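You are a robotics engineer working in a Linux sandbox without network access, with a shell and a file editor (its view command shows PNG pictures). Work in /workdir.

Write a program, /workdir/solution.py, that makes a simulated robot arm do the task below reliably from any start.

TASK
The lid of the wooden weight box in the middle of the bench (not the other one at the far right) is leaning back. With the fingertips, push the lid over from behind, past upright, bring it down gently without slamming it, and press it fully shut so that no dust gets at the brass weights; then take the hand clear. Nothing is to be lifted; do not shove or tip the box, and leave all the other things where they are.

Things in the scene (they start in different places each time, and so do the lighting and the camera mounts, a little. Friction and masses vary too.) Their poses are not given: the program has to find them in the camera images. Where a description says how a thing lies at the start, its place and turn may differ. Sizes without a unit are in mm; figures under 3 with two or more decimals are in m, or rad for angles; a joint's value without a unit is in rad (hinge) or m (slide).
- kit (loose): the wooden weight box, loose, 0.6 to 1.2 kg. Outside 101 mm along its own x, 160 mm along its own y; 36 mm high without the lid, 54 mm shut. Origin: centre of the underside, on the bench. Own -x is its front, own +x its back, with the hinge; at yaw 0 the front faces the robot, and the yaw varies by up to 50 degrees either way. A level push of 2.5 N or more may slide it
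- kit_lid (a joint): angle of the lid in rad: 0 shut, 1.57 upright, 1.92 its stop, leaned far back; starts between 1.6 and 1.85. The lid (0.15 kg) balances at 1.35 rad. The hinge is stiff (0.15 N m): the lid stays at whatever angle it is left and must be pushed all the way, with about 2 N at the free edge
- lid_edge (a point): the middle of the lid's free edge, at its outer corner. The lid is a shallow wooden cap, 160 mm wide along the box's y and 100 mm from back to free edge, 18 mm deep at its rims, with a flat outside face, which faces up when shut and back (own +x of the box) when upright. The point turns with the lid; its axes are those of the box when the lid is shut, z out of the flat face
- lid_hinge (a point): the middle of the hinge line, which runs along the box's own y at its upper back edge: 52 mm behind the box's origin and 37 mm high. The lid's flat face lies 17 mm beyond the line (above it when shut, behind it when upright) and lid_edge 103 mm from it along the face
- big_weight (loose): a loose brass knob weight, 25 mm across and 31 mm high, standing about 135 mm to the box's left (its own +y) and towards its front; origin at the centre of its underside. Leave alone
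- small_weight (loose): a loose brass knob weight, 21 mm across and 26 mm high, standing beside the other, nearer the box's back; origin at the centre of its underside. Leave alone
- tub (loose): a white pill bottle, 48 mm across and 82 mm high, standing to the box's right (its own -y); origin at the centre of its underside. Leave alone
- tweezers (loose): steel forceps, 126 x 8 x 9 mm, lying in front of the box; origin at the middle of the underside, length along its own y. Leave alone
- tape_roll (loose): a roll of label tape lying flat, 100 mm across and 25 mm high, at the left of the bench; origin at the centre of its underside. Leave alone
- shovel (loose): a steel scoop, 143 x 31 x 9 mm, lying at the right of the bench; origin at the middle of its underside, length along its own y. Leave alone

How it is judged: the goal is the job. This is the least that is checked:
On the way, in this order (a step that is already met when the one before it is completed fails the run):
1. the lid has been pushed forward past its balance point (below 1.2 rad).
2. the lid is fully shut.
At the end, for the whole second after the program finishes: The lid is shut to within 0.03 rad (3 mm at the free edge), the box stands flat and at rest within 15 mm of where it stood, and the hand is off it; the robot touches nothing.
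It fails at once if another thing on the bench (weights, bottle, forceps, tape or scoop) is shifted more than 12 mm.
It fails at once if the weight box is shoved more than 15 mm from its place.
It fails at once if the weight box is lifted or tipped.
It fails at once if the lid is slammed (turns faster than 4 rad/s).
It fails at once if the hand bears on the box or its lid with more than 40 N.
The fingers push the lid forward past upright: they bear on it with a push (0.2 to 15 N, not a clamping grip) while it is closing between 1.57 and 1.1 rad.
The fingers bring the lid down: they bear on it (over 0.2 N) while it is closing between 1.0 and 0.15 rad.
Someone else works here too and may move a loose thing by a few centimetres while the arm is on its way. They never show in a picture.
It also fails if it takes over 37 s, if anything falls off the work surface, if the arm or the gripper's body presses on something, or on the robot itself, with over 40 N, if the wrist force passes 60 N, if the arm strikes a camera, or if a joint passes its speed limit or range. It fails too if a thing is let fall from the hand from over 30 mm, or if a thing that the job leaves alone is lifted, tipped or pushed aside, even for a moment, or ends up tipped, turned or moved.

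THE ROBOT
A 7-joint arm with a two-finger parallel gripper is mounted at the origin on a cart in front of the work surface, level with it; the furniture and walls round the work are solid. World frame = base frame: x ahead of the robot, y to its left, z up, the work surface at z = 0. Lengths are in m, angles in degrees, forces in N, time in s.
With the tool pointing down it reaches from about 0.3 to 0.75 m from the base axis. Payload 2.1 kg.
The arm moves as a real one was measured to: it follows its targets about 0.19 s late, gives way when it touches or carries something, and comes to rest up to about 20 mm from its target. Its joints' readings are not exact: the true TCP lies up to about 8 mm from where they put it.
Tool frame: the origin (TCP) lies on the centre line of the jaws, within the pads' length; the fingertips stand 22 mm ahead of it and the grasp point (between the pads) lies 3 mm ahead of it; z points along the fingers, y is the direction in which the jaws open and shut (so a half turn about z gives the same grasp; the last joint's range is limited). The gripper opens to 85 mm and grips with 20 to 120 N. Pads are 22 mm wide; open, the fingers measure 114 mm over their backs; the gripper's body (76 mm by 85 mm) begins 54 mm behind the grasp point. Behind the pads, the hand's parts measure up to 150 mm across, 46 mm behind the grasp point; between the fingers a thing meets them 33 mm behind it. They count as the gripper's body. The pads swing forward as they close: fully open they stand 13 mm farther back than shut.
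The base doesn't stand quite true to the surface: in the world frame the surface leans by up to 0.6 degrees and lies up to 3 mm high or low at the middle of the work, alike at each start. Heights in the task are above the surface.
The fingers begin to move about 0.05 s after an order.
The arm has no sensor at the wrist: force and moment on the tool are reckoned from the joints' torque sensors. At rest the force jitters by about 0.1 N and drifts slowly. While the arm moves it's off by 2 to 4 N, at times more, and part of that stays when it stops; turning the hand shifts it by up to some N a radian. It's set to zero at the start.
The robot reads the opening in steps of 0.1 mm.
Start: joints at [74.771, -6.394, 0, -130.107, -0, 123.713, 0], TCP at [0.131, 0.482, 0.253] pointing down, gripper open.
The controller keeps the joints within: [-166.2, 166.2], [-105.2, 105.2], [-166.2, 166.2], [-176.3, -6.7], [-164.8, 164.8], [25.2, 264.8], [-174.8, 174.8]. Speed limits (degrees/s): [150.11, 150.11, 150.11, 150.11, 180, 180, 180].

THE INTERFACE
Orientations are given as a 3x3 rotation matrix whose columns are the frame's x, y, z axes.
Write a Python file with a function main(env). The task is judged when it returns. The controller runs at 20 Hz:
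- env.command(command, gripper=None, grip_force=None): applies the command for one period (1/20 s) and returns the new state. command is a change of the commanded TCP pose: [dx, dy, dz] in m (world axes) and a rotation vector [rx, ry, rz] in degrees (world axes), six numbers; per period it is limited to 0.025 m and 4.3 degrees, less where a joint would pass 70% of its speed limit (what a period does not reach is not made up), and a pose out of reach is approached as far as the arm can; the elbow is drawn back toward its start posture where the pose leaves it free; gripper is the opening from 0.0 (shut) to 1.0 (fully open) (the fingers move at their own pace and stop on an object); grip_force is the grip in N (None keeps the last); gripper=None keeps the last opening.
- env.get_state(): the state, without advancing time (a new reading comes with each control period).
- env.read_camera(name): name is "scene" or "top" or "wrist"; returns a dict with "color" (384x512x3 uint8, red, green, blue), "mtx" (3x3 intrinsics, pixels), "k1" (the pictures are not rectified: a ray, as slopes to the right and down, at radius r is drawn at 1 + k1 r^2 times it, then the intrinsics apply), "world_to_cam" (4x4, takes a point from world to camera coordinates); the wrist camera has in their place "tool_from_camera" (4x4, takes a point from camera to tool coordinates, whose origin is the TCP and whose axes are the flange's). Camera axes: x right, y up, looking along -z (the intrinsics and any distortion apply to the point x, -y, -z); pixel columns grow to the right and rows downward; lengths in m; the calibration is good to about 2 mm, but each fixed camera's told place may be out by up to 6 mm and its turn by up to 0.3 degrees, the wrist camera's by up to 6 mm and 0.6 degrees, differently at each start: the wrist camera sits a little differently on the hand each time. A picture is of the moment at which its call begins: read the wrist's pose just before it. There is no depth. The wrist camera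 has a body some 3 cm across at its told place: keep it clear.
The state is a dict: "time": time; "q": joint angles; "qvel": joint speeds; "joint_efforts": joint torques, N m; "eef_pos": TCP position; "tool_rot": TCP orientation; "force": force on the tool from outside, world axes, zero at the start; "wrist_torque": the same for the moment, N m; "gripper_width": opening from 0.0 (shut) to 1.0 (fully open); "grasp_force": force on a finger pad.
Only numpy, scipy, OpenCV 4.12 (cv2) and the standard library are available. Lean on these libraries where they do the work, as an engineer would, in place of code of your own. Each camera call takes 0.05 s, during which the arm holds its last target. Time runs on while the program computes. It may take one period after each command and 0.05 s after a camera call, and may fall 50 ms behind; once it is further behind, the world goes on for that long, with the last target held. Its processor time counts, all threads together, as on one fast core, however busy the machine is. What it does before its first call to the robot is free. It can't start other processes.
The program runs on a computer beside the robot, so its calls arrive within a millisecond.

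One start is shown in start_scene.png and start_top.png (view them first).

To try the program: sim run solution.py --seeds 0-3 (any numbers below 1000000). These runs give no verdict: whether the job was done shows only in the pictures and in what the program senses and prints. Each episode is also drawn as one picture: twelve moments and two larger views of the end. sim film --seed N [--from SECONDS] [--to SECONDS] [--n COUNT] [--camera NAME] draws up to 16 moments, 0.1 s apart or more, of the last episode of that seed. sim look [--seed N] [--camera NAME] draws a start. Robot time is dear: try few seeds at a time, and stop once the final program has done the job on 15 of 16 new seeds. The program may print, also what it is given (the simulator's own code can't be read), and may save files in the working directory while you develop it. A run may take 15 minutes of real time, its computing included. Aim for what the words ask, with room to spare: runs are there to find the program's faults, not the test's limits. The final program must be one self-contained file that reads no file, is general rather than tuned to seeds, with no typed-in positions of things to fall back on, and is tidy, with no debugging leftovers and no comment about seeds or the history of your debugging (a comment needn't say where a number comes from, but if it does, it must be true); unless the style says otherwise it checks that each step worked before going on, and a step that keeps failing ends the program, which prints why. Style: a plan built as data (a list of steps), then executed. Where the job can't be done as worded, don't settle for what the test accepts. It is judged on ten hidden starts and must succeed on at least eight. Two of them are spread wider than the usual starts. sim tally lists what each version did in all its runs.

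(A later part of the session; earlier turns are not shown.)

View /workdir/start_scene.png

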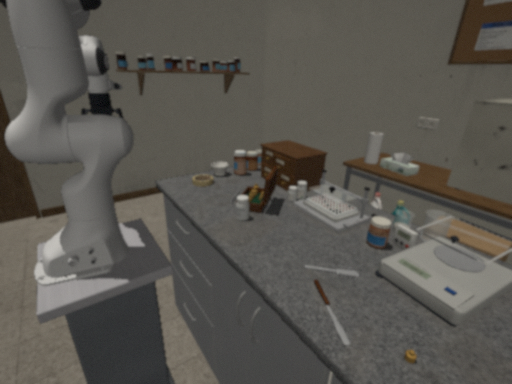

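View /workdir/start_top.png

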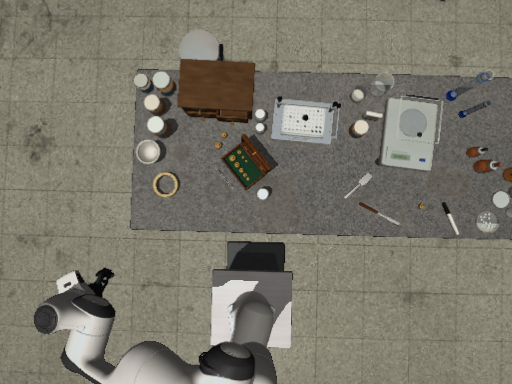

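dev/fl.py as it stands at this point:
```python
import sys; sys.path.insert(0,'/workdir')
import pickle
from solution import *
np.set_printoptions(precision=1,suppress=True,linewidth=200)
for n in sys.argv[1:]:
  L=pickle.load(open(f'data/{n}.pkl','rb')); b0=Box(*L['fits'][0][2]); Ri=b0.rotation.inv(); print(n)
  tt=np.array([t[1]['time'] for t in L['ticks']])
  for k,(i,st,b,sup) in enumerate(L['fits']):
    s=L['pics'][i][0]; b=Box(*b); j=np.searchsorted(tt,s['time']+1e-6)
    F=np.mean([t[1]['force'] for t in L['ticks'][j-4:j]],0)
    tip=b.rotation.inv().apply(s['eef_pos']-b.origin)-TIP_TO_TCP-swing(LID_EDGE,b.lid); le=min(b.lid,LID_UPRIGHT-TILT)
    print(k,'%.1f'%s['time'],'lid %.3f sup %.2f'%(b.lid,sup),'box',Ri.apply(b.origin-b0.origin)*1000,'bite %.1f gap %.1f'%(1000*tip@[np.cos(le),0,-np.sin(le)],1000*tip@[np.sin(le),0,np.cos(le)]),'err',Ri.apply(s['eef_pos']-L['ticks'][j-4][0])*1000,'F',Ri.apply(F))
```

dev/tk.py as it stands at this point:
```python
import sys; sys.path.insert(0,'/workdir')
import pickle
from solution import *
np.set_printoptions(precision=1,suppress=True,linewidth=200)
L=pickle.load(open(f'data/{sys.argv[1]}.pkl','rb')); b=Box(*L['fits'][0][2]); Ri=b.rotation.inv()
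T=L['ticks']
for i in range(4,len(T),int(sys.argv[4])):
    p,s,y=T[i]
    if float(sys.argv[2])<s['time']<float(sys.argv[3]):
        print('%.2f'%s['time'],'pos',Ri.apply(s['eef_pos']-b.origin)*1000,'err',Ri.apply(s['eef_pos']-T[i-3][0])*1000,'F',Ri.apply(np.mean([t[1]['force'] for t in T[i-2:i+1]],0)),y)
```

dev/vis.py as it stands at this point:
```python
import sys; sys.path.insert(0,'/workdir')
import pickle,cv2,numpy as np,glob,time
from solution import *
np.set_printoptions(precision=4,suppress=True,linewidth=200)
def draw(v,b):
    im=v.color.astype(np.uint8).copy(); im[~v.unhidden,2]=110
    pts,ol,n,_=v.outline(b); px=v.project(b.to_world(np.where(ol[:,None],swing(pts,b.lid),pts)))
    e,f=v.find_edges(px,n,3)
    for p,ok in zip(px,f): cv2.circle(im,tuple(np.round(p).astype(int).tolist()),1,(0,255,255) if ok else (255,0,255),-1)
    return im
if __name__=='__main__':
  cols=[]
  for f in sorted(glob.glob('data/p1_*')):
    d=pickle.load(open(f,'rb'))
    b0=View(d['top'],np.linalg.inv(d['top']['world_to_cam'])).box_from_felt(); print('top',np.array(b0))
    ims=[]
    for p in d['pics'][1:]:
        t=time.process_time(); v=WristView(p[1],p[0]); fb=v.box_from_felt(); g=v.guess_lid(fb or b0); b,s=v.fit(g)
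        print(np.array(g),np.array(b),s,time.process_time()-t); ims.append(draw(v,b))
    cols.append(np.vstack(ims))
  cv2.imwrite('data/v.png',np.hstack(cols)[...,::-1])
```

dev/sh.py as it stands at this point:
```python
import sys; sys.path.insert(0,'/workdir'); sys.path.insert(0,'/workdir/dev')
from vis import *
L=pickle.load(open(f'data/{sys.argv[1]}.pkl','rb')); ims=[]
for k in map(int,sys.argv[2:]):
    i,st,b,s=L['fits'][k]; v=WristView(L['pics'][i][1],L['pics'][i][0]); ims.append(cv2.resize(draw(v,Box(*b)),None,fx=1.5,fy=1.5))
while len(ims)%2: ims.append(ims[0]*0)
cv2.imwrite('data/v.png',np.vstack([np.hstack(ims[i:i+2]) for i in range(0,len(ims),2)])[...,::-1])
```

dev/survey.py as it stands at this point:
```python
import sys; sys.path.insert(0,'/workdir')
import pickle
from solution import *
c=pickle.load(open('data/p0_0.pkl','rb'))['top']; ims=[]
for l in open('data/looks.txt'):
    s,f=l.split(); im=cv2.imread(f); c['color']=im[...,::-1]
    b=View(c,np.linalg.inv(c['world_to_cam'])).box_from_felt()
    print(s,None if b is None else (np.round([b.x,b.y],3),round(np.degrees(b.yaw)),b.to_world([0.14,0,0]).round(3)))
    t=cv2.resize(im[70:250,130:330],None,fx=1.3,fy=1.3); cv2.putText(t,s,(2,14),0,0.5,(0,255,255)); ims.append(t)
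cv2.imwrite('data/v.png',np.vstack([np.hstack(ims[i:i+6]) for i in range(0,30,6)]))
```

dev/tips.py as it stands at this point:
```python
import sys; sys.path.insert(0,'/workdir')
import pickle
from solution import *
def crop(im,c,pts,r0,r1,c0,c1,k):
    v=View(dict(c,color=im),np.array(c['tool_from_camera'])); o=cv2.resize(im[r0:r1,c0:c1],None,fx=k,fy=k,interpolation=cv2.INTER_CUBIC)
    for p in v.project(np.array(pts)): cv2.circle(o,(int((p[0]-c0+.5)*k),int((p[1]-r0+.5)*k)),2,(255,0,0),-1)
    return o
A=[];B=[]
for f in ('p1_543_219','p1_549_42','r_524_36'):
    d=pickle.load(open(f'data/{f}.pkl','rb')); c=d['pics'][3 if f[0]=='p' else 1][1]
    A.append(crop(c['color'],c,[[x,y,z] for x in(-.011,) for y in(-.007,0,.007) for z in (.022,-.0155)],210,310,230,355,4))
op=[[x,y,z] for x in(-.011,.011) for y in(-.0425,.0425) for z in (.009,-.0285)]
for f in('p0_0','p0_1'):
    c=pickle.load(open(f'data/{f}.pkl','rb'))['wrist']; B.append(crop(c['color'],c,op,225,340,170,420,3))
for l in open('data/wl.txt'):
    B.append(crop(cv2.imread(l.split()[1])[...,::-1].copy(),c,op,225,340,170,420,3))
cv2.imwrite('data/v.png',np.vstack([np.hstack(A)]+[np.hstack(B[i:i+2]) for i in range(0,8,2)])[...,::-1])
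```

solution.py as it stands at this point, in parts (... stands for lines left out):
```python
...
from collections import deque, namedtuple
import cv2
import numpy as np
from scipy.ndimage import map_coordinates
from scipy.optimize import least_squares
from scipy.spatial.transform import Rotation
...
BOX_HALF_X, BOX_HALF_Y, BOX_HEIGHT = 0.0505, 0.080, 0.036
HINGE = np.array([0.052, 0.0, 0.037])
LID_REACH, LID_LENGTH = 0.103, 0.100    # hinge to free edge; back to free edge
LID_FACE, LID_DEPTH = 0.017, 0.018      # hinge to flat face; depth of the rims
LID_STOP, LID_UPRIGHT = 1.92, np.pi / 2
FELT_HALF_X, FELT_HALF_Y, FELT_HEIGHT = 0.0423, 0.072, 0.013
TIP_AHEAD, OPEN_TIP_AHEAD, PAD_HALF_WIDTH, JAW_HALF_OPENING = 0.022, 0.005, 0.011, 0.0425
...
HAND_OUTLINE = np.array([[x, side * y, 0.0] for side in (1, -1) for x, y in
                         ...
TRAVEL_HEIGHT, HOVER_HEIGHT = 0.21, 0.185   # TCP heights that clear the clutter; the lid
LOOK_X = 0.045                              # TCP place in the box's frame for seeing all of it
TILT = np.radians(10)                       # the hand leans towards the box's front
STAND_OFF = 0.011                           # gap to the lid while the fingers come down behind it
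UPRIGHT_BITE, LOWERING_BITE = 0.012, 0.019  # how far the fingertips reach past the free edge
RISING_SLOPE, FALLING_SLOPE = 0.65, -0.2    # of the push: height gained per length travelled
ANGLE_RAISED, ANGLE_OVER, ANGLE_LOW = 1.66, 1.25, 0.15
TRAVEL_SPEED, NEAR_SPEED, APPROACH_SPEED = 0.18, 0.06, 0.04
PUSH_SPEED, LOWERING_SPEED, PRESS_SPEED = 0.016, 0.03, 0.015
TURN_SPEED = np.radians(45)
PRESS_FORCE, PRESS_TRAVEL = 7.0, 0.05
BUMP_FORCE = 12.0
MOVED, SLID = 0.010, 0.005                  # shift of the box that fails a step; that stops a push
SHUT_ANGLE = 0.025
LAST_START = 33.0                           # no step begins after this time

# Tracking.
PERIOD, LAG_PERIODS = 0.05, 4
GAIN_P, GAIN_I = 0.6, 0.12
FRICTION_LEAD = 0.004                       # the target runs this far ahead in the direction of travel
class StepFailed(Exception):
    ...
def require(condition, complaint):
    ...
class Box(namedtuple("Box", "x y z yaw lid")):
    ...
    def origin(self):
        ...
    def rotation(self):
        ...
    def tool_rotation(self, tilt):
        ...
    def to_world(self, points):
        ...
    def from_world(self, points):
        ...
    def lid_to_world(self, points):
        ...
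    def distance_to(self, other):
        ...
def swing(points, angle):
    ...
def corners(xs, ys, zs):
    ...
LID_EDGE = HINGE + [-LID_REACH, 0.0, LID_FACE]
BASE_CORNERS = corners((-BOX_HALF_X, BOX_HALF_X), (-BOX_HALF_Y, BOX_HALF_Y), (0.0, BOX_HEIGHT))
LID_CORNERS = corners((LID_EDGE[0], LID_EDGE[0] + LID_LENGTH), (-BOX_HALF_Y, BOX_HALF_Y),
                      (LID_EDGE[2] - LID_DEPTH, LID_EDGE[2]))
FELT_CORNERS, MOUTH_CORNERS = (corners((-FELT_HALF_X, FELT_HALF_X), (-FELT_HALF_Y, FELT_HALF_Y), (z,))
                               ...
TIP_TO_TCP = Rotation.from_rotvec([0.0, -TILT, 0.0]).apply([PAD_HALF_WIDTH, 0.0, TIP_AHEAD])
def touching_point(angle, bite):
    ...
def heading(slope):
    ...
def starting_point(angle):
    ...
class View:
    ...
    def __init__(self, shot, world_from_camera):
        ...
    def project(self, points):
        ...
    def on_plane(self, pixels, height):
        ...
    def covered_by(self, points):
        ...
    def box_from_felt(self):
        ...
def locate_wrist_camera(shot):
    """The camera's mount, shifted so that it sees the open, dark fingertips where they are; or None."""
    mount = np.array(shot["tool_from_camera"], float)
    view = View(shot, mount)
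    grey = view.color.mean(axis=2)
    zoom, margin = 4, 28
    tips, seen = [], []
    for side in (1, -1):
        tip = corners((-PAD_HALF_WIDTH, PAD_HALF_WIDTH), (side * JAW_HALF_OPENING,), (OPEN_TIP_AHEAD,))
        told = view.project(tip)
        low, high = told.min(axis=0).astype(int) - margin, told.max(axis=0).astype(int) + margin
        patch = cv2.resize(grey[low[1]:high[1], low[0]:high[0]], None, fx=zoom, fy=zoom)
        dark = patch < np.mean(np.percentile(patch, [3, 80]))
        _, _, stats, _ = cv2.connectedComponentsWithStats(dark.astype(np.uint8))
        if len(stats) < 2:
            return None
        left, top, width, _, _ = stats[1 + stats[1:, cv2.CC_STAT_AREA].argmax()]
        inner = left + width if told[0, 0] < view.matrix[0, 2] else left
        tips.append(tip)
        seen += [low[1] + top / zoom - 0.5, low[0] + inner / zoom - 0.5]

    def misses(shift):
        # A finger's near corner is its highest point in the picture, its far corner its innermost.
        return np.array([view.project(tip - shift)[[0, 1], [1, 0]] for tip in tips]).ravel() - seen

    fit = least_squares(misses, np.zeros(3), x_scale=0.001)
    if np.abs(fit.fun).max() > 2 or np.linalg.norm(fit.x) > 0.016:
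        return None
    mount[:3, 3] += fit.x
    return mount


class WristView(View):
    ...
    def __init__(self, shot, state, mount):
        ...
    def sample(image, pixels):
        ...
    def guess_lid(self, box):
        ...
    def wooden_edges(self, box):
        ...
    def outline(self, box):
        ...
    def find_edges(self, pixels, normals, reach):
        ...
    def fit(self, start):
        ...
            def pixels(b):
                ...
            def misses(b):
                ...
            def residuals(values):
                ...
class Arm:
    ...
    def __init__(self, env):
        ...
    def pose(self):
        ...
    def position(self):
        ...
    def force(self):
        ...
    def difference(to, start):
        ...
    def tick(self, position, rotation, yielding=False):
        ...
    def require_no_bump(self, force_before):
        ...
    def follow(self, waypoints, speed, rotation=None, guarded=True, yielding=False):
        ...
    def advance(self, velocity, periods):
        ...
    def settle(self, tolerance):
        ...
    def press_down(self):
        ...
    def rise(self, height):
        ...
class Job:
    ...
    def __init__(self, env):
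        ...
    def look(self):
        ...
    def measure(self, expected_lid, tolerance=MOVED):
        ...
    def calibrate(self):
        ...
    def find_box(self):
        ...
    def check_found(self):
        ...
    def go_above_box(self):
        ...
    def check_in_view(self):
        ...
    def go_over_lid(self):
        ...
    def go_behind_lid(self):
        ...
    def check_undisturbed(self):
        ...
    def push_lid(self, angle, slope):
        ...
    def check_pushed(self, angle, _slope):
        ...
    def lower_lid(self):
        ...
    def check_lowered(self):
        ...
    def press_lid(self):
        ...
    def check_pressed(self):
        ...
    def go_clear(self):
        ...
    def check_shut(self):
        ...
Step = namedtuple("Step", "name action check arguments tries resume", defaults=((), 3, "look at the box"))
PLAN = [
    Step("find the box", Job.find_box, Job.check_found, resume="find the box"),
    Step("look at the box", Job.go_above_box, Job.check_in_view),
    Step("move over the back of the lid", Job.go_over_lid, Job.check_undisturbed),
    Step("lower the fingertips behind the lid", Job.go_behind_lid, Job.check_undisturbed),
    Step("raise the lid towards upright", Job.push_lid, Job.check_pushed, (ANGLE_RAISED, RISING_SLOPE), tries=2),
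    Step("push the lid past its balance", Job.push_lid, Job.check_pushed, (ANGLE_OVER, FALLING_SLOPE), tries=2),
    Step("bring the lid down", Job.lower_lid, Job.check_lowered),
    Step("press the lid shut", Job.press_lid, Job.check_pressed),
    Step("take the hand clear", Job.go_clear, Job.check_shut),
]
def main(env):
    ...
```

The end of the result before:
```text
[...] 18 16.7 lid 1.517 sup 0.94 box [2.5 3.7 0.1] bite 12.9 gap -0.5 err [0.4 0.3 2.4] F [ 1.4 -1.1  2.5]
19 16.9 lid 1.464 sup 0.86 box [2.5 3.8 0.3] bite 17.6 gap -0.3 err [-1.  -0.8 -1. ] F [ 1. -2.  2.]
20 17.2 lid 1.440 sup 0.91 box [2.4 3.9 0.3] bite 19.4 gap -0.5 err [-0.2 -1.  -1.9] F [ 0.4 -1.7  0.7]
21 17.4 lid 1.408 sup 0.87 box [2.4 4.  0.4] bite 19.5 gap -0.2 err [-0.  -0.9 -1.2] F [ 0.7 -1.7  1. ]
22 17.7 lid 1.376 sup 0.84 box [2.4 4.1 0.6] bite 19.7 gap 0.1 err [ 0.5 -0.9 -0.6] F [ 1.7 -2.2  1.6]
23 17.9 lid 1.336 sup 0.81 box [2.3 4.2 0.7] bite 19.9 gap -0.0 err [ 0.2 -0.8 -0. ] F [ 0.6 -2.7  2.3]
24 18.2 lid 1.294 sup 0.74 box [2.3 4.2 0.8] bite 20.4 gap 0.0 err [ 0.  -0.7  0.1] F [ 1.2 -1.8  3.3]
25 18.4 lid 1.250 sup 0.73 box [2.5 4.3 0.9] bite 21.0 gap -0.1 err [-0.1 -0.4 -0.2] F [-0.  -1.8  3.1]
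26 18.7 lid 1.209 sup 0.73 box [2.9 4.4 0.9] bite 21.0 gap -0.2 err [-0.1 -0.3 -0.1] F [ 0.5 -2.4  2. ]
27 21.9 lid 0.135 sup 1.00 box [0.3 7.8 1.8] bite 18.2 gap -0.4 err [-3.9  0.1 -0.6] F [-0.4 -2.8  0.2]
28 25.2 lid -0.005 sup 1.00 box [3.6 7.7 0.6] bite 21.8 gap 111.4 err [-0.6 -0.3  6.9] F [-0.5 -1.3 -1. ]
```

```bash
cd /workdir; cat solution.py dev/tail.py > dev/logged.py; sim run dev/logged.py --seeds 1,13,17,23,28,37 2>&1 | grep -v drawn
```

```text
seed 1: ran (18.15 s)
  peaks (forces smoothed over 0.04 s; joint_speed as a share of its limit): {'wrist_N': 7.32, 'joint_speed': 0.14}
  printed:
    The lid is shut and the hand is clear.
    s_545_221 yaw 57 lid0 1.66 top-vs-wrist 16 cal [-4.7 -5.3  0.6] maxshift 3.7 end [2.  1.2 0.1] dyaw -1.2 lid end -0.008 minsup 0.67 stall 0.4
seed 13: ran (21.55 s)
  peaks (forces smoothed over 0.04 s; joint_speed as a share of its limit): {'wrist_N': 10.91, 'joint_speed': 0.13}
  printed:
    The lid is shut and the hand is clear.
    s_564_134 yaw -43 lid0 1.86 top-vs-wrist 6 cal [-2.4  1.7  2.2] maxshift 7.9 end [-6.   3.7  1. ] dyaw 0.2 lid end -0.016 minsup 0.68 stall -0.4
seed 17: ran (21.1 s)
  peaks (forces smoothed over 0.04 s; joint_speed as a share of its limit): {'wrist_N': 12.9, 'joint_speed': 0.15}
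  printed:
    The lid is shut and the hand is clear.
    s_557_-143 yaw -11 lid0 1.72 top-vs-wrist 14 cal [ 1.2 -2.5  3.5] maxshift 3.4 end [1.2 1.9 1.1] dyaw -0.1 lid end -0.009 minsup 0.67 stall -0.3
seed 23: ran (18.9 s)
  peaks (forces smoothed over 0.04 s; joint_speed as a share of its limit): {'wrist_N': 11.45, 'joint_speed': 0.16}
  printed:
    The lid is shut and the hand is clear.
    s_432_79 yaw 38 lid0 1.71 top-vs-wrist 7 cal [-4.  -0.7  4.2] maxshift 2.3 end [-0.1  0.5  0.9] dyaw 0.1 lid end -0.003 minsup 0.70 stall 0.0
seed 28: ran (21.75 s)
  peaks (forces smoothed over 0.04 s; joint_speed as a share of its limit): {'wrist_N': 11.29, 'joint_speed': 0.21}
  printed:
    The lid is shut and the hand is clear.
    s_534_153 yaw -67 lid0 1.87 top-vs-wrist 9 cal [-3.3 -1.1 -9.6] maxshift 3.9 end [-3.4  0.8 -0.6] dyaw -1.0 lid end -0.003 minsup 0.68 stall -6.0
seed 37: ran (20.75 s)
  peaks (forces smoothed over 0.04 s; joint_speed as a share of its limit): {'wrist_N': 12.55, 'joint_speed': 0.17}
  printed:
    The lid is shut and the hand is clear.
    s_430_6 yaw 7 lid0 1.84 top-vs-wrist 5 cal [-4.1 -3.  -4. ] maxshift 3.1 end [ 2.6 -0.1  0.5] dyaw 0.5 lid end 0.001 minsup 0.67 stall 0.4
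6 run
```

```bash
cd /workdir; python3 dev/fl.py s_564_134 s_534_153 s_557_-143; ls pics | grep film_14; sim look --seed 28 --camera wrist
```

View /workdir/pics/film_14_17.png

```text
s_564_134
0 4.1 lid 1.859 sup 0.99 box [0. 0. 0.] bite -62.1 gap -55.7 err [-0.4  3.3 -1.5] F [1.9 5.  1. ]
1 5.8 lid 1.841 sup 0.96 box [-0.8 -0.7 -0.5] bite -26.2 gap 21.8 err [ 1.4  0.1 -0.7] F [1.8 5.2 0.5]
2 7.5 lid 1.851 sup 0.84 box [-1.9 -0.7  0.8] bite 32.6 gap 9.4 err [ 0.   0.3 -2.2] F [1.6 5.2 1.1]
3 7.7 lid 1.850 sup 0.86 box [-1.9 -0.6  0.7] bite 32.6 gap 9.5 err [ 0.8  0.5 -2.8] F [2.2 5.3 1.3]
4 8.0 lid 1.852 sup 0.87 box [-1.8 -0.5  0.7] bite 28.6 gap 5.0 err [-0.9  5.2 -1.8] F [0.9 5.  0.7]
5 8.2 lid 1.849 sup 0.88 box [-1.8 -0.6  0.5] bite 21.0 gap 2.9 err [-1.2  4.8  3.2] F [1.4 4.5 1.2]
6 8.4 lid 1.849 sup 0.88 box [-1.8 -0.5  0.5] bite 21.5 gap 0.4 err [-0.4  1.7  0.2] F [2.2 6.3 0.3]
7 8.7 lid 1.848 sup 0.89 box [-1.9 -0.4  0.6] bite 21.0 gap -0.5 err [ 1.7  2.1 -1.4] F [ 3.6  4.8 -0.1]
8 8.9 lid 1.827 sup 0.86 box [-1.9 -0.3  0.6] bite 18.9 gap -0.7 err [ 2.3  2.  -0.6] F [ 3.3  4.6 -0.5]
9 9.2 lid 1.785 sup 0.90 box [-2.7 -0.4  0.2] bite 17.8 gap -0.5 err [ 0.6  1.5 -0.2] F [ 2.8  5.  -1.3]
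10 9.4 lid 1.771 sup 0.87 box [-3.9 -0.5  0.3] bite 16.5 gap -0.5 err [ 1.   0.7 -0.4] F [ 3.4  4.3 -1.7]
11 9.7 lid 1.742 sup 0.88 box [-4.2 -0.5  0.1] bite 15.3 gap -0.6 err [ 0.8  0.6 -0.4] F [ 4.2  5.3 -0.3]
12 9.9 lid 1.710 sup 0.86 box [-4.1 -0.4  0.1] bite 13.9 gap -0.6 err [ 0.6  0.5 -0.1] F [3.7 5.7 0.2]
13 10.2 lid 1.680 sup 0.86 box [-4.1 -0.3  0.1] bite 12.6 gap -0.7 err [ 0.6  0.3 -0.1] F [ 3.1  4.9 -0.9]
14 10.4 lid 1.649 sup 0.91 box [-4.  -0.2 -0. ] bite 11.4 gap -0.6 err [ 0.6  0.1 -0.2] F [ 2.   5.1 -0.6]
15 10.7 lid 1.618 sup 0.91 box [-4.  -0.2 -0.1] bite 10.3 gap -0.5 err [ 0.5 -0.   0.2] F [ 4.4  4.8 -0.6]
16 10.9 lid 1.593 sup 0.90 box [-4.1 -0.2 -0.2] bite 10.3 gap -0.7 err [ 0.9 -0.1  1.1] F [4.  6.9 0. ]
17 11.2 lid 1.567 sup 0.89 box [-4.2 -0.2 -0.2] bite 10.4 gap -0.8 err [ 1.3 -0.1  2.1] F [2.9 5.2 1.9]
18 11.4 lid 1.531 sup 0.89 box [-4.1 -0.1 -0.3] bite 11.0 gap -0.7 err [ 1.1 -0.2  2.6] F [3.  5.7 2.8]
19 11.7 lid 1.481 sup 0.83 box [-4.6 -0.1  0.1] bite 16.0 gap -0.5 err [-0.5 -1.8 -0.7] F [3.3 4.7 2.1]
20 11.9 lid 1.449 sup 0.75 box [-4.7  0.   0.2] bite 17.8 gap -0.4 err [-0.3 -2.  -1.5] F [4.5 4.9 2.7]
21 12.2 lid 1.422 sup 0.83 box [-4.8  0.   0.3] bite 18.4 gap -0.4 err [ 0.2 -1.8 -1.3] F [3.5 4.4 1.7]
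22 12.4 lid 1.388 sup 0.80 box [-4.8  0.1  0.3] bite 18.7 gap 0.0 err [ 0.4 -1.7 -0.8] F [2.3 4.6 3.2]
23 12.7 lid 1.351 sup 0.76 box [-4.9  0.3  0.3] bite 18.8 gap -0.0 err [ 0.3 -1.6 -0.3] F [4.1 4.3 2.7]
24 12.9 lid 1.306 sup 0.79 box [-4.9  0.3  0.5] bite 19.7 gap -0.0 err [-0.1 -1.2 -0.5] F [3.  2.9 4.9]
25 13.2 lid 1.266 sup 0.76 box [-4.9  0.3  0.7] bite 20.3 gap -0.0 err [-0.1 -0.8 -0.6] F [2.9 2.9 3.7]
26 13.4 lid 1.230 sup 0.68 box [-5.1  0.4  0.9] bite 20.6 gap -0.1 err [-0.1 -0.8 -0.4] F [4.1 3.9 3.3]
27 16.8 lid 0.162 sup 0.98 box [-7.2  3.   0.5] bite 18.6 gap -0.8 err [-2.3 -0.5 -0.2] F [2.1 6.3 1.9]
28 20.2 lid -0.016 sup 1.00 box [-6.   3.7  1. ] bite 25.4 gap 111.9 err [-0.1 -0.4  6.7] F [2.4 4.4 0.9]
s_534_153
0 3.9 lid 1.871 sup 1.00 box [0. 0. 0.] bite -57.7 gap -61.8 err [-1.5  1.3 -0.9] F [-0.2 -1.2  0.4]
1 5.5 lid 1.848 sup 0.96 box [-1.7 -1.1 -0.8] bite -26.3 gap 23.1 err [ 1.2  0.1 -0.9] F [-1.9 -1.   1.3]
2 7.3 lid 1.855 sup 0.89 box [-2.5 -1.6  0.2] bite 32.8 gap 9.5 err [-0.4 -0.  -2.2] F [-1.6 -0.8  2.7]
3 7.5 lid 1.855 sup 0.91 box [-2.5 -1.5  0.1] bite 32.8 gap 8.9 err [-0.2  0.3 -2.9] F [-1.5 -1.4  1.3]
4 7.8 lid 1.851 sup 0.88 box [-2.5 -1.4  0.1] bite 29.7 gap 3.2 err [-3.5  3.4 -2.8] F [-1.4 -1.7  0.1]
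5 8.1 lid 1.851 sup 0.91 box [-2.5 -1.5 -0.1] bite 21.9 gap 4.2 err [-0.6  5.2  2.9] F [-1.9 -1.1  1.2]
6 8.3 lid 1.849 sup 0.93 box [-2.6 -1.5 -0.2] bite 20.9 gap 3.0 err [0.9 4.  1.6] F [-2.   0.4 -0.7]
7 8.6 lid 1.830 sup 0.92 box [-2.9 -1.6 -0.1] bite 21.0 gap 3.1 err [2.1 3.3 0.2] F [-0.2  1.1 -0.1]
8 8.8 lid 1.775 sup 0.92 box [-3.  -1.7 -0.4] bite 20.9 gap 3.0 err [-0.1  2.6  0.2] F [ 0.3  0.7 -0. ]
9 9.1 lid 1.748 sup 0.93 box [-3.2 -1.9 -0.4] bite 20.7 gap 3.0 err [ 0.2  1.6 -0.7] F [ 0.5 -0.6 -0. ]
10 9.3 lid 1.717 sup 0.92 box [-3.2 -1.8 -0.4] bite 19.8 gap 3.1 err [ 0.3  0.4 -0.8] F [ 0.5 -0.6 -0.9]
11 9.6 lid 1.682 sup 0.88 box [-3.1 -1.7 -0.5] bite 18.7 gap 3.1 err [-0.1 -0.3 -0.9] F [ 0.2  0.  -0.5]
12 9.8 lid 1.656 sup 0.88 box [-3.1 -1.6 -0.6] bite 17.3 gap 3.1 err [ 0.2 -0.7 -1. ] F [-1.  -0.8 -1.6]
13 10.1 lid 1.627 sup 0.88 box [-3.  -1.5 -0.7] bite 16.1 gap 3.0 err [ 0.3 -0.9 -0.6] F [-0.2 -1.  -0.9]
14 10.3 lid 1.602 sup 0.90 box [-3.  -1.5 -0.7] bite 16.3 gap 3.0 err [ 1.  -0.9  0.4] F [-0.  -1.2  2. ]
15 10.6 lid 1.578 sup 0.87 box [-3.  -1.4 -0.8] bite 16.4 gap 2.9 err [ 1.6 -0.9  1.3] F [ 0.1 -1.8  2.2]
16 10.8 lid 1.547 sup 0.87 box [-3.  -1.4 -0.9] bite 16.7 gap 2.9 err [ 1.6 -0.8  2. ] F [ 1.  -2.4  4.2]
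17 11.1 lid 1.505 sup 0.87 box [-3.4 -1.5 -0.4] bite 18.6 gap 3.2 err [ 0.6 -0.7  1.8] F [ 0.7 -1.   3.9]
18 11.3 lid 1.467 sup 0.79 box [-3.6 -1.5 -0.2] bite 20.5 gap 3.3 err [ 0.3 -1.1  1.2] F [-0.3 -0.7  3.1]
19 11.6 lid 1.434 sup 0.74 box [-3.6 -1.4 -0.1] bite 22.1 gap 3.4 err [ 0.4 -1.9  0.4] F [-0.   0.4  3.5]
20 11.8 lid 1.406 sup 0.68 box [-3.6 -1.3 -0.2] bite 22.8 gap 3.6 err [ 0.9 -1.9  0.5] F [-0.6 -0.9  2.5]
21 12.1 lid 1.368 sup 0.69 box [-3.7 -1.2  0. ] bite 23.6 gap 3.6 err [ 0.8 -1.8  0.6] F [-0.6 -0.8  2.7]
22 12.3 lid 1.323 sup 0.70 box [-3.7 -1.2  0.1] bite 24.3 gap 3.2 err [ 0.1 -1.6  0.6] F [-0.1 -2.5  4.3]
23 12.6 lid 1.286 sup 0.70 box [-3.7 -1.1  0.1] bite 24.8 gap 2.8 err [ 0.  -1.6  0.7] F [ 0.8 -1.8  4.1]
24 12.8 lid 1.248 sup 0.70 box [-3.8 -1.1  0.2] bite 25.2 gap 2.5 err [-0.  -1.5  0.8] F [ 0.7 -1.7  4.2]
25 16.3 lid 0.222 sup 0.98 box [-3.9 -0.4 -0.8] bite 17.1 gap -5.9 err [-1.  -0.1 -0.7] F [-2.8 -1.   2.7]
26 20.4 lid -0.003 sup 1.00 box [-3.4  0.8 -0.6] bite 22.7 gap 106.9 err [0.1 0.2 7.6] F [-1.5 -1.7  0.5]
s_557_-143
0 5.4 lid 1.716 sup 0.96 box [0. 0. 0.] bite -54.9 gap -49.9 err [ 0.   1.9 -1. ] F [ 1.5 -0.4  0.6]
1 7.0 lid 1.687 sup 0.92 box [-0.1  0.5 -0.7] bite -19.5 gap 22.2 err [ 2.4 -0.6 -1.7] F [ 2.6 -0.4  0.6]
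2 8.4 lid 1.690 sup 0.87 box [-0.4  0.9  0.3] bite 28.2 gap 11.8 err [ 0.6 -0.2 -0.9] F [ 2.9 -0.1  1.6]
3 8.7 lid 1.690 sup 0.87 box [-0.4  0.9  0.2] bite 28.4 gap 11.8 err [ 1.4 -0.1 -1.6] F [1.5 0.1 2.4]
4 8.9 lid 1.691 sup 0.91 box [-0.4  1.   0.3] bite 27.2 gap 8.3 err [ 1.1 -1.  -3. ] F [2.6 0.2 0.5]
5 9.2 lid 1.691 sup 0.89 box [-0.3  1.   0.2] bite 17.6 gap 5.7 err [0.1 0.9 3.7] F [2.6 0.6 2.1]
6 9.4 lid 1.692 sup 0.92 box [-0.2  1.   0.4] bite 17.7 gap 0.9 err [-1.1  1.7  0.9] F [ 2.2 -0.2  1.2]
7 9.7 lid 1.692 sup 0.93 box [-0.2  1.   0.3] bite 17.5 gap -0.6 err [ 0.5  1.4 -1.3] F [ 3.2 -0.5 -0.4]
8 9.9 lid 1.677 sup 0.90 box [-0.2  1.1  0.2] bite 14.1 gap -0.6 err [1.6 1.7 0.3] F [ 3.4 -0.5  0.9]
9 10.2 lid 1.629 sup 0.91 box [-0.   1.2  0.2] bite 13.8 gap -0.6 err [ 0.1  1.8 -0.3] F [ 3.8 -0.3  0.4]
10 10.4 lid 1.604 sup 0.91 box [0.  1.1 0.1] bite 12.6 gap -0.6 err [ 0.5  1.6 -0. ] F [4.2 0.6 0.6]
11 10.7 lid 1.580 sup 0.89 box [-0.   1.2  0.1] bite 12.7 gap -0.6 err [1.2 1.6 0.9] F [ 4.6 -1.   1.1]
12 10.9 lid 1.553 sup 0.92 box [ 0.1  1.2 -0. ] bite 12.8 gap -0.6 err [1.8 1.6 1.8] F [ 4.6 -0.3  2.3]
13 11.2 lid 1.522 sup 0.92 box [ 0.   1.2 -0. ] bite 13.3 gap -0.7 err [1.8 1.4 2.3] F [4.9 1.5 4. ]
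14 11.4 lid 1.470 sup 0.89 box [ 0.1  1.3 -0. ] bite 17.8 gap -0.6 err [ 0.4 -0.3 -0.9] F [ 4.7 -0.8  3.1]
15 11.7 lid 1.442 sup 0.81 box [-0.6  1.4  0.3] bite 19.9 gap -0.5 err [ 0.4 -0.6 -1.8] F [4.6 0.4 3.3]
16 11.9 lid 1.410 sup 0.74 box [-0.6  1.5  0.4] bite 19.9 gap -0.4 err [ 0.4 -0.5 -1.1] F [ 5.2 -0.6  3.8]
17 12.2 lid 1.377 sup 0.68 box [-0.6  1.5  0.5] bite 20.2 gap -0.1 err [ 0.9 -0.5 -0.5] F [ 4.6 -0.3  4.9]
18 12.4 lid 1.332 sup 0.67 box [-0.6  1.6  0.7] bite 20.5 gap 0.0 err [ 0.5 -0.4 -0. ] F [3.6 0.2 4.3]
19 12.7 lid 1.291 sup 0.68 box [-0.6  1.7  0.8] bite 20.6 gap 0.0 err [ 0.3 -0.3  0.4] F [ 3.6 -0.7  4.4]
20 12.9 lid 1.250 sup 0.70 box [-0.7  1.8  0.8] bite 21.1 gap -0.1 err [ 0.  -0.3  0.2] F [ 4.5 -0.8  3.7]
21 16.3 lid 0.130 sup 0.98 box [0.3 3.4 1.3] bite 14.6 gap -0.0 err [-4.   0.2 -0.5] F [1.7 1.  2.6]
22 19.8 lid -0.009 sup 1.00 box [1.2 1.9 1.1] bite 21.0 gap 110.1 err [-0.8  0.5  6.5] F [2.2 0.2 1.5]
picture: /workdir/pics/look_42.png
```

```text
The path /workdir/pics/film_14_17.png does not exist. Please provide a valid path.
```

```bash
cd /workdir; ls -t pics | head -8; cp pics/$(ls -t pics | grep 'film.*_17.png' | head -1) data/f.png; python3 dev/tk.py s_557_-143 16 20 2 2>&1 | tail -40
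```

View /workdir/pics/look_42.png

View /workdir/data/f.png

```text
look_42.png
film_19_37.png
film_19_28.png
film_19_23.png
film_19_17.png
film_19_13.png
film_19_1.png
film_13_2.png
16.05 pos [-26.6   2.   92.2] err [-4.6  0.2  1. ] F [-0.4 -0.9  4.4] False
16.15 pos [-26.8   2.   90.6] err [-4.6  0.2 -0.2] F [1.  0.1 3.3] False
16.25 pos [-26.4   2.   90.1] err [-4.3  0.2 -0.6] F [1.3 1.  2.7] False
16.40 pos [-25.6   2.   90.3] err [-3.4  0.3 -0.4] F [2.9 1.  2.4] True
16.50 pos [-25.4   2.1  90.2] err [-3.2  0.4 -0.5] F [3.7 0.6 2.6] True
16.60 pos [-25.3   2.2  89.9] err [-3.1  0.4 -0. ] F [2.9 0.2 2.9] True
16.70 pos [-25.4   2.2  89.5] err [-3.2  0.4  1.1] F [2.5 0.2 4. ] True
16.80 pos [-25.5   2.1  88.8] err [-3.4  0.4  1.9] F [2.3 0.6 4.1] True
16.90 pos [-25.6   2.1  87.6] err [-3.4  0.4  2.1] F [1.9 0.  3.6] True
17.00 pos [-25.7   2.1  86.1] err [-3.5  0.4  2.1] F [2.2 0.2 3. ] True
17.10 pos [-25.8   2.1  84.4] err [-3.6  0.3  1.9] F [0.7 0.  2.4] True
17.20 pos [-25.9   2.1  82.7] err [-3.7  0.3  1.7] F [0.3 0.6 2.5] True
17.30 pos [-26.    2.1  81. ] err [-3.8  0.3  1.6] F [ 1.  -0.5  2.7] True
17.40 pos [-26.1   2.1  79.4] err [-3.9  0.3  1.5] F [0.6 0.2 1.7] True
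17.50 pos [-26.1   2.1  78.7] err [-3.9  0.3  2.3] F [-1.8  0.9  5.9] True
17.60 pos [-26.1   2.1  78.7] err [-3.9  0.3  3.8] F [-3.5  1.3  8.1] True
17.70 pos [-26.1   2.1  78.7] err [-3.9  0.3  5.3] F [-4.2  1.6  8. ] True
17.80 pos [-26.1   2.1  78.7] err [-3.9  0.3  6.8] F [-4.2  1.9  8.1] True
17.90 pos [-26.1   2.1  78.7] err [-3.9  0.3  8.2] F [-4.2  1.8  8.3] True
18.00 pos [-26.1   2.1  78.6] err [-3.9  0.3  9.7] F [-4.6  1.8  9.2] True
18.10 pos [-26.1   2.1  78.6] err [-3.9  0.3 11.1] F [-4.9  2.  10.3] True
18.20 pos [-26.1   2.1  78.5] err [-4.   0.3 12.6] F [-5.1  2.2 11.9] True
18.30 pos [-26.1   2.1  78.5] err [-3.9  0.3 12.3] F [-5.3  2.3 12.6] True
18.40 pos [-26.    2.1  78.8] err [-3.8  0.3  5.7] F [-4.3  2.1 10.3] True
18.50 pos [-25.8   2.1  79.1] err [-3.7  0.3 -3.7] F [-1.5  1.3  5.4] True
18.60 pos [-24.7   2.   80. ] err [-2.5  0.3 -9.7] F [1.4 1.  2.8] False
18.70 pos [-22.1   1.9  83.3] err [ 0.1  0.2 -8. ] F [1.2 0.8 2. ] False
18.80 pos [-19.6   2.   91.5] err [ 2.6  0.2 -4.2] F [ 0.8 -0.8  1.1] False
18.90 pos [-18.6   2.2 103.1] err [ 3.5  0.4 -0.9] F [ 2.5 -0.2  0.7] False
19.00 pos [-19.1   2.4 115.9] err [3.  0.7 0.4] F [2.8 0.5 0.8] False
19.10 pos [-20.3   2.7 128.8] err [ 1.9  0.9 -0.2] F [ 2.3 -0.3  2. ] False
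19.20 pos [-21.2   2.9 142. ] err [ 1.   1.1 -1.2] F [2.6 0.1 1.7] False
19.30 pos [-21.6   2.9 155.7] err [ 0.6  1.1 -1. ] F [2.7 0.7 2.4] False
19.40 pos [-21.6   2.8 169.1] err [0.6 1.1 0.9] F [2.6 0.2 1.5] False
19.50 pos [-21.6   2.7 180.2] err [0.5 0.9 3.7] F [2.4 0.6 1.4] False
19.60 pos [-22.1   2.5 186.9] err [0.1 0.7 5.9] F [2.3 0.5 1.9] False
19.70 pos [-22.6   2.3 188.3] err [-0.5  0.5  6.8] F [ 2.1 -0.   1.7] False
```

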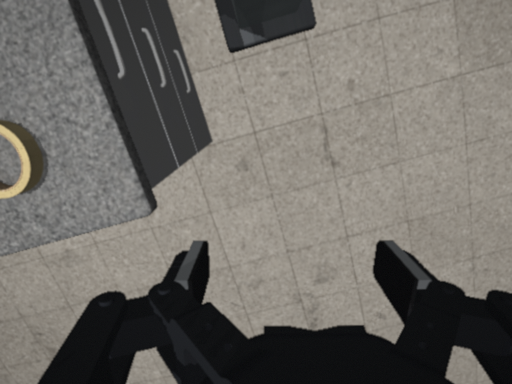

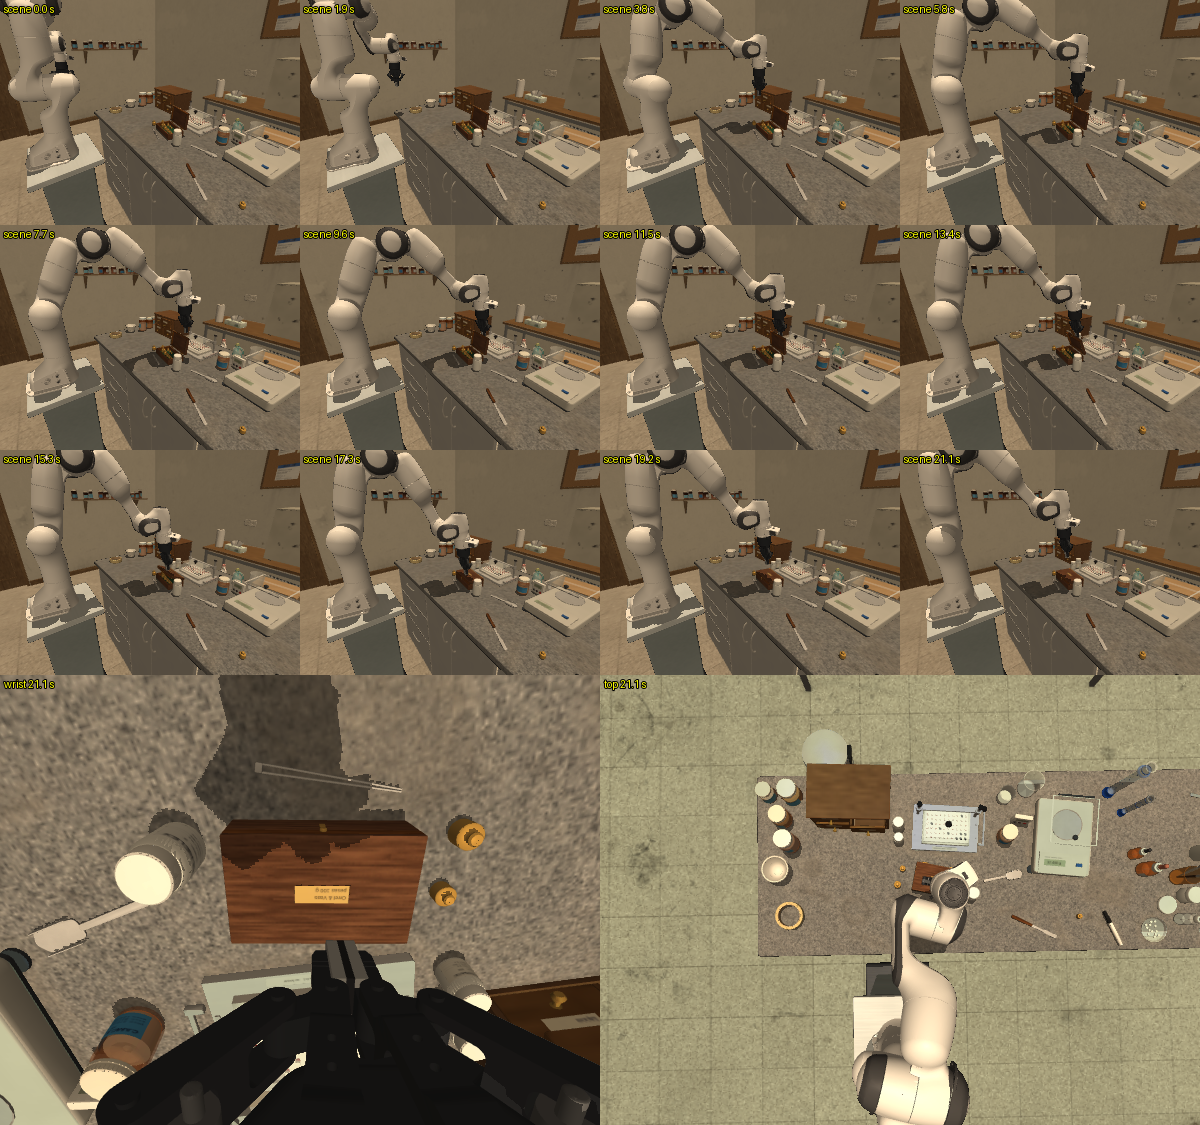

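```bash
cd /workdir; python3 - <<'E'
s=open('solution.py').read()
old=s[s.index("        _, _, stats, _ = cv2.conn"):s.index("        tips.append(tip)")]
new='''        count, labels, stats, _ = cv2.connectedComponentsWithStats(dark.astype(np.uint8))
        if count < 2:
            return None
        rows, columns = np.nonzero(labels == 1 + stats[1:, cv2.CC_STAT_AREA].argmax())
        top = rows.min()
        pad = columns[rows < top + 1.1 * zoom * np.ptp(told[:, 1])]
        inner = pad.max() + 1 if told[0, 0] < view.matrix[0, 2] else pad.min()
'''
s=s.replace(old,new).replace("PRESS_FORCE, PRESS_TRAVEL = 7.0","PRESS_FORCE, PRESS_TRAVEL = 5.0")
open('solution.py','w').write(s)
E
for s in 28 37 $(seq 40 63); do echo $s $(sim look --seed $s --camera wrist | cut -d' ' -f2); done >> data/wl.txt
cat > dev/off2.py <<'E'
import sys; sys.path.insert(0,'/workdir'); sys.path.insert(0,'/workdir/dev')
from vis import *
np.set_printoptions(precision=1)
c=pickle.load(open(f'data/p0_0.pkl','rb'))['wrist']
for l in open('data/wl.txt'):
    c['color']=cv2.imread(l.split()[1])[...,::-1].copy(); m=locate_wrist_camera(c); print(l.split()[0],None if m is None else (m-c['tool_from_camera'])[:3,3]*1000,end=' | ')
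ims=[]
for f in sorted(glob.glob('data/s_*'))[:6]:
    L=pickle.load(open(f,'rb')); i,st,b,s=min(L['fits'],key=lambda f:f[3]); v=WristView(L['pics'][i][1],L['pics'][i][0],L['mount']); ims.append(draw(v,Box(*b)))
cv2.imwrite('data/v.png',np.vstack([np.hstack(ims[:3]),np.hstack(ims[3:])])[...,::-1])
E
python3 dev/off2.py
```

View /workdir/data/v.png

```text
10 [-6.2 -5.  -3.6] | 11 [-7.4  0.3 -2.3] | 20 [-2.3 -0.9  1.5] | 23 [-4.  -0.7  4.2] | 25 [-5.  -5.   0.2] | 30 [-5.7 -1.3 -2.9] | 28 [ 0.1 -4.1 -2.7] | 37 [-4.1 -3.  -4. ] | 40 [-3.6 -5.3 -5.2] | 41 [ 1.  -1.5  4.2] | 42 [-3.  -3.7  0. ] | 43 [ 1.5 -1.5  0.7] | 44 [-2.9 -5.2  3.9] | 45 [-5.5 -1.7 -2. ] | 46 [ 1.3 -1.7 -0.9] | 47 [-0.  -2.2 -3.6] | 48 [ 2.7 -5.  -2.4] | 49 [0.1 0.9 0.1] | 50 [-2.5  1.3  0. ] | 51 [-1.6 -3.2 -6.1] | 52 [-6.5 -2.  -4.7] | 53 [-1.3 -2.1 -3.4] | 54 [-2.7 -4.6 -4.5] | 55 [ 1.1 -2.6  3.5] | 56 [ 0.9  0.6 -2.8] | 57 [ 0.9 -1.6  3.4] | 58 [ 0.5 -3.6 -0.2] | 59 [-0.4 -2.9 -1.6] | 60 [ 2.1  1.8 -1.5] | 61 [-5.3 -4.2 -2.1] | 62 [-5.8 -2.8  1. ] | 63 [-3.5 -4.6 -1.3] |
```

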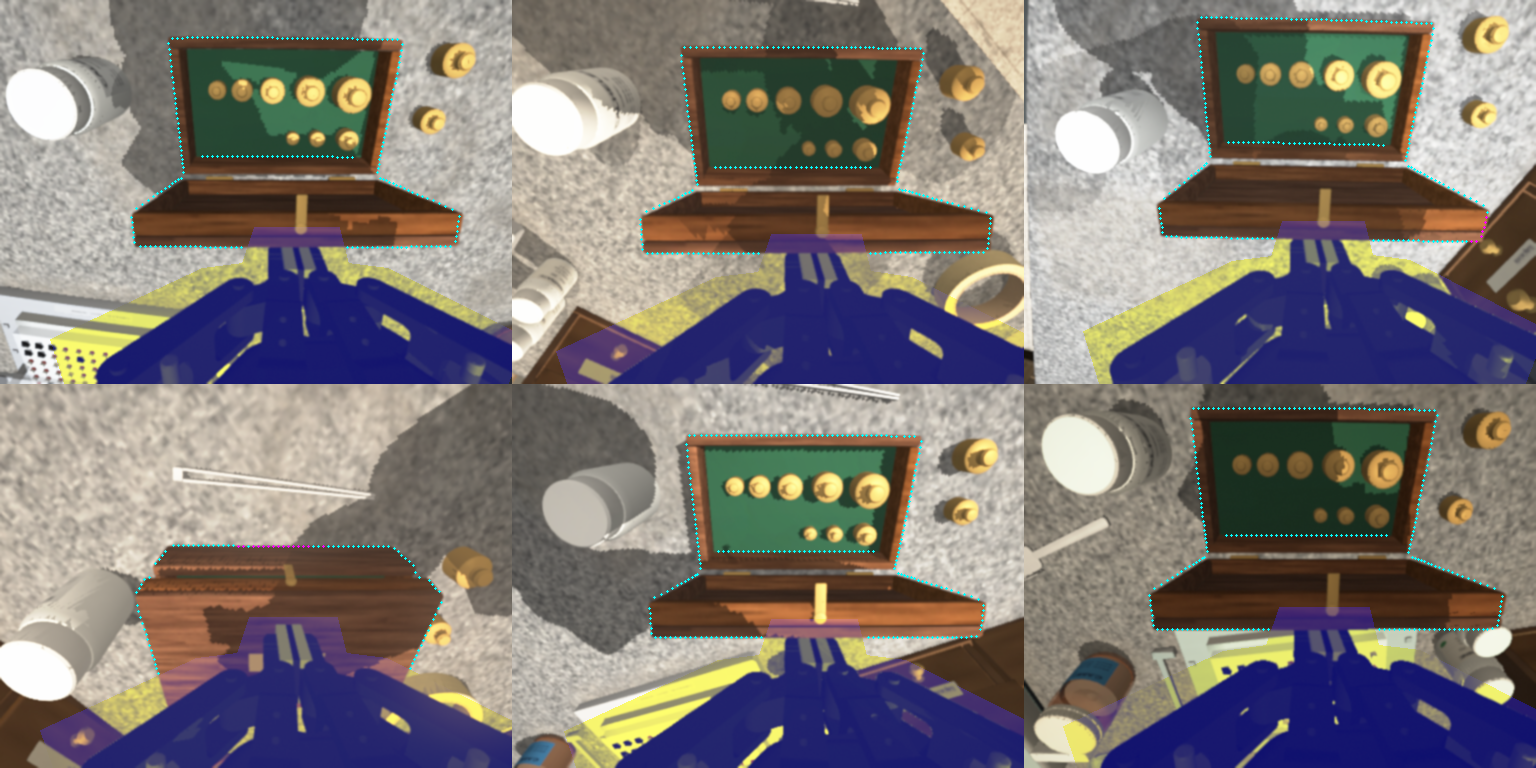

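```bash
cd /workdir; cat > dev/off3.py <<'E'
import sys; sys.path.insert(0,'/workdir'); sys.path.insert(0,'/workdir/dev')
from vis import *
np.set_printoptions(precision=2)
for f in sorted(glob.glob('data/s_*'))[:3]:
    L=pickle.load(open(f,'rb')); i,st,b,s=min(L['fits'],key=lambda f:f[3]); v=WristView(L['pics'][i][1],L['pics'][i][0],L['mount']); b=Box(*b)
    pts,ol,n,ah=v.outline(b); px=v.project(b.to_world(np.where(ol[:,None],swing(pts,b.lid),pts))); e,fd=v.find_edges(px,n,5); r=((e-px)*n).sum(1)
    for u in np.unique(n,axis=0):
        m=(n==u).all(1); print(ol[m][0],ah[m][0],pts[m].mean(0)*1000,m.sum(),r[m&fd][::3])
    print()
for th in(0.25,0.18,0.13):
    out=[]
    for f in sorted(glob.glob('data/s_*')):
        L=pickle.load(open(f,'rb')); S=[]
        for i,st,b,s in [L['fits'][k] for k in(0,1,2,-3,-2,-1)]:
            v=WristView(L['pics'][i][1],L['pics'][i][0],L['mount']); v.wood=v.redness>th*v.color[...,1]+2; b2,s=v.fit(Box(*st)); S.append(s)
        out.append(S)
    print(th,np.min(out,0),np.mean(out,0))
E
python3 dev/off3.py
```

```text
True False [-51.   -80.    45.52] 6 [-0.5 -0.5]
False False [  0.05 -80.    36.  ] 27 [0.5 0.5 0.5 0.5 0.  0.  0.  0.  0. ]
True False [ -0.89 -80.    36.  ] 12 [-3.5 -3.  -2.5 -2.5]
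True True [-51.     0.99  54.  ] 43 [-0.5 -0.5 -0.5 -0.5 -0.5 -0.5 -0.5 -0.5  0.   0.   0.   0.   0.  -0.5  0. ]
False True [42.3  -1.69 13.  ] 31 [ 0.  -0.5 -0.5 -0.5  0.   0.   0.   0.  -0.5 -0.5 -0.5]
False True [-50.5  -0.8  36. ] 46 [ 1.   1.   0.5  0.5  0.5  0.5  0.5  0.5  0.5  0.5  0.   0.5  0.   0.  -0.5 -0.5]
True False [-0.28 80.   36.  ] 17 [-3.  -3.  -2.5 -2.  -1.5 -1.5]
False False [-0.19 80.   36.  ] 27 [-0.5 -0.5 -0.5 -0.5 -0.5 -0.5 -0.5  0.  -0.5]
True False [-51.    80.    44.53] 6 [3. 3.]

True False [-51.   -80.    45.09] 7 [-0.5 -0.5 -1. ]
False False [  0.98 -80.    36.  ] 27 [0.5 0.  0.5 0.5 0.5 0.  0.  0.  0. ]
True False [ -4.22 -80.    36.  ] 11 [-3.5 -3.  -3.  -3. ]
False True [42.3  -1.49 13.  ] 32 [ 0.  -0.5 -0.5 -0.5 -0.5 -0.5 -0.5 -0.5 -0.5 -0.5 -0.5]
True True [-51.     0.76  54.  ] 47 [-1.  -1.  -0.5 -0.5 -0.5 -0.5 -0.5 -0.5 -0.5  0.   0.   0.   0.   0.   0.   0.5]
False True [-50.5    0.36  17.92] 44 [1.5 1.  1.  1.  1.  1.  0.5 0.5 0.5 0.5 0.  0.  0.  0.  0. ]
False False [-50.5   80.    18.58] 4 [-0.5 -1. ]
True False [-1.41 80.   36.  ] 19 [-3.5 -3.  -2.5 -2.5 -2.  -1.5 -2. ]
False False [-1.3 80.  36. ] 27 [-0.5 -0.5 -1.  -1.  -0.5 -0.5 -1.  -0.5 -0.5]
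True False [-51.  80.  45.] 7 [2.5 3.  3.5]

False False [ -0.07 -80.    36.  ] 28 [-1.  -0.5 -0.5  0.   0.   0.   0.   0.   0.   0.5]
True False [-51.   -80.    45.34] 6 [2.  2.5]
True False [ -2.61 -80.    36.  ] 12 [-1.5 -1.5 -2.  -2.5]
True True [-51.    -0.22  54.  ] 44 [ 0.   0.   0.   0.   0.   0.   0.  -0.5 -0.5 -0.5 -0.5 -1.  -0.5 -1. ]
False True [42.3  -0.12 13.  ] 32 [-0.5  0.   0.   0.   0.   0.   0.   0.5  0.   0.   0. ]
False True [-50.5    0.11  36.  ] 47 [-0.5 -1.  -0.5 -0.5  0.   0.   0.   0.5  0.5  0.5  0.5  0.5  1.   1.   1.   1. ]
True False [-0.95 80.   36.  ] 18 [-2.5 -2.5 -2.5 -2.  -2.  -2. ]
True False [-51.    80.    44.66] 6 [1.]
False False [ 0.04 80.   36.  ] 28 [-0.5 -0.5  0.   0.   0.   0.5  0.5  0.5  0.5  1. ]

0.25 [0.94 0.88 0.73 0.68 0.67 0.76] [0.97 0.93 0.86 0.71 0.94 0.97]
0.18 [0.94 0.88 0.86 0.66 0.95 1.  ] [0.98 0.94 0.89 0.7  0.97 1.  ]
0.13 [0.94 0.88 0.85 0.66 0.93 1.  ] [0.98 0.94 0.89 0.7  0.96 1.  ]
```

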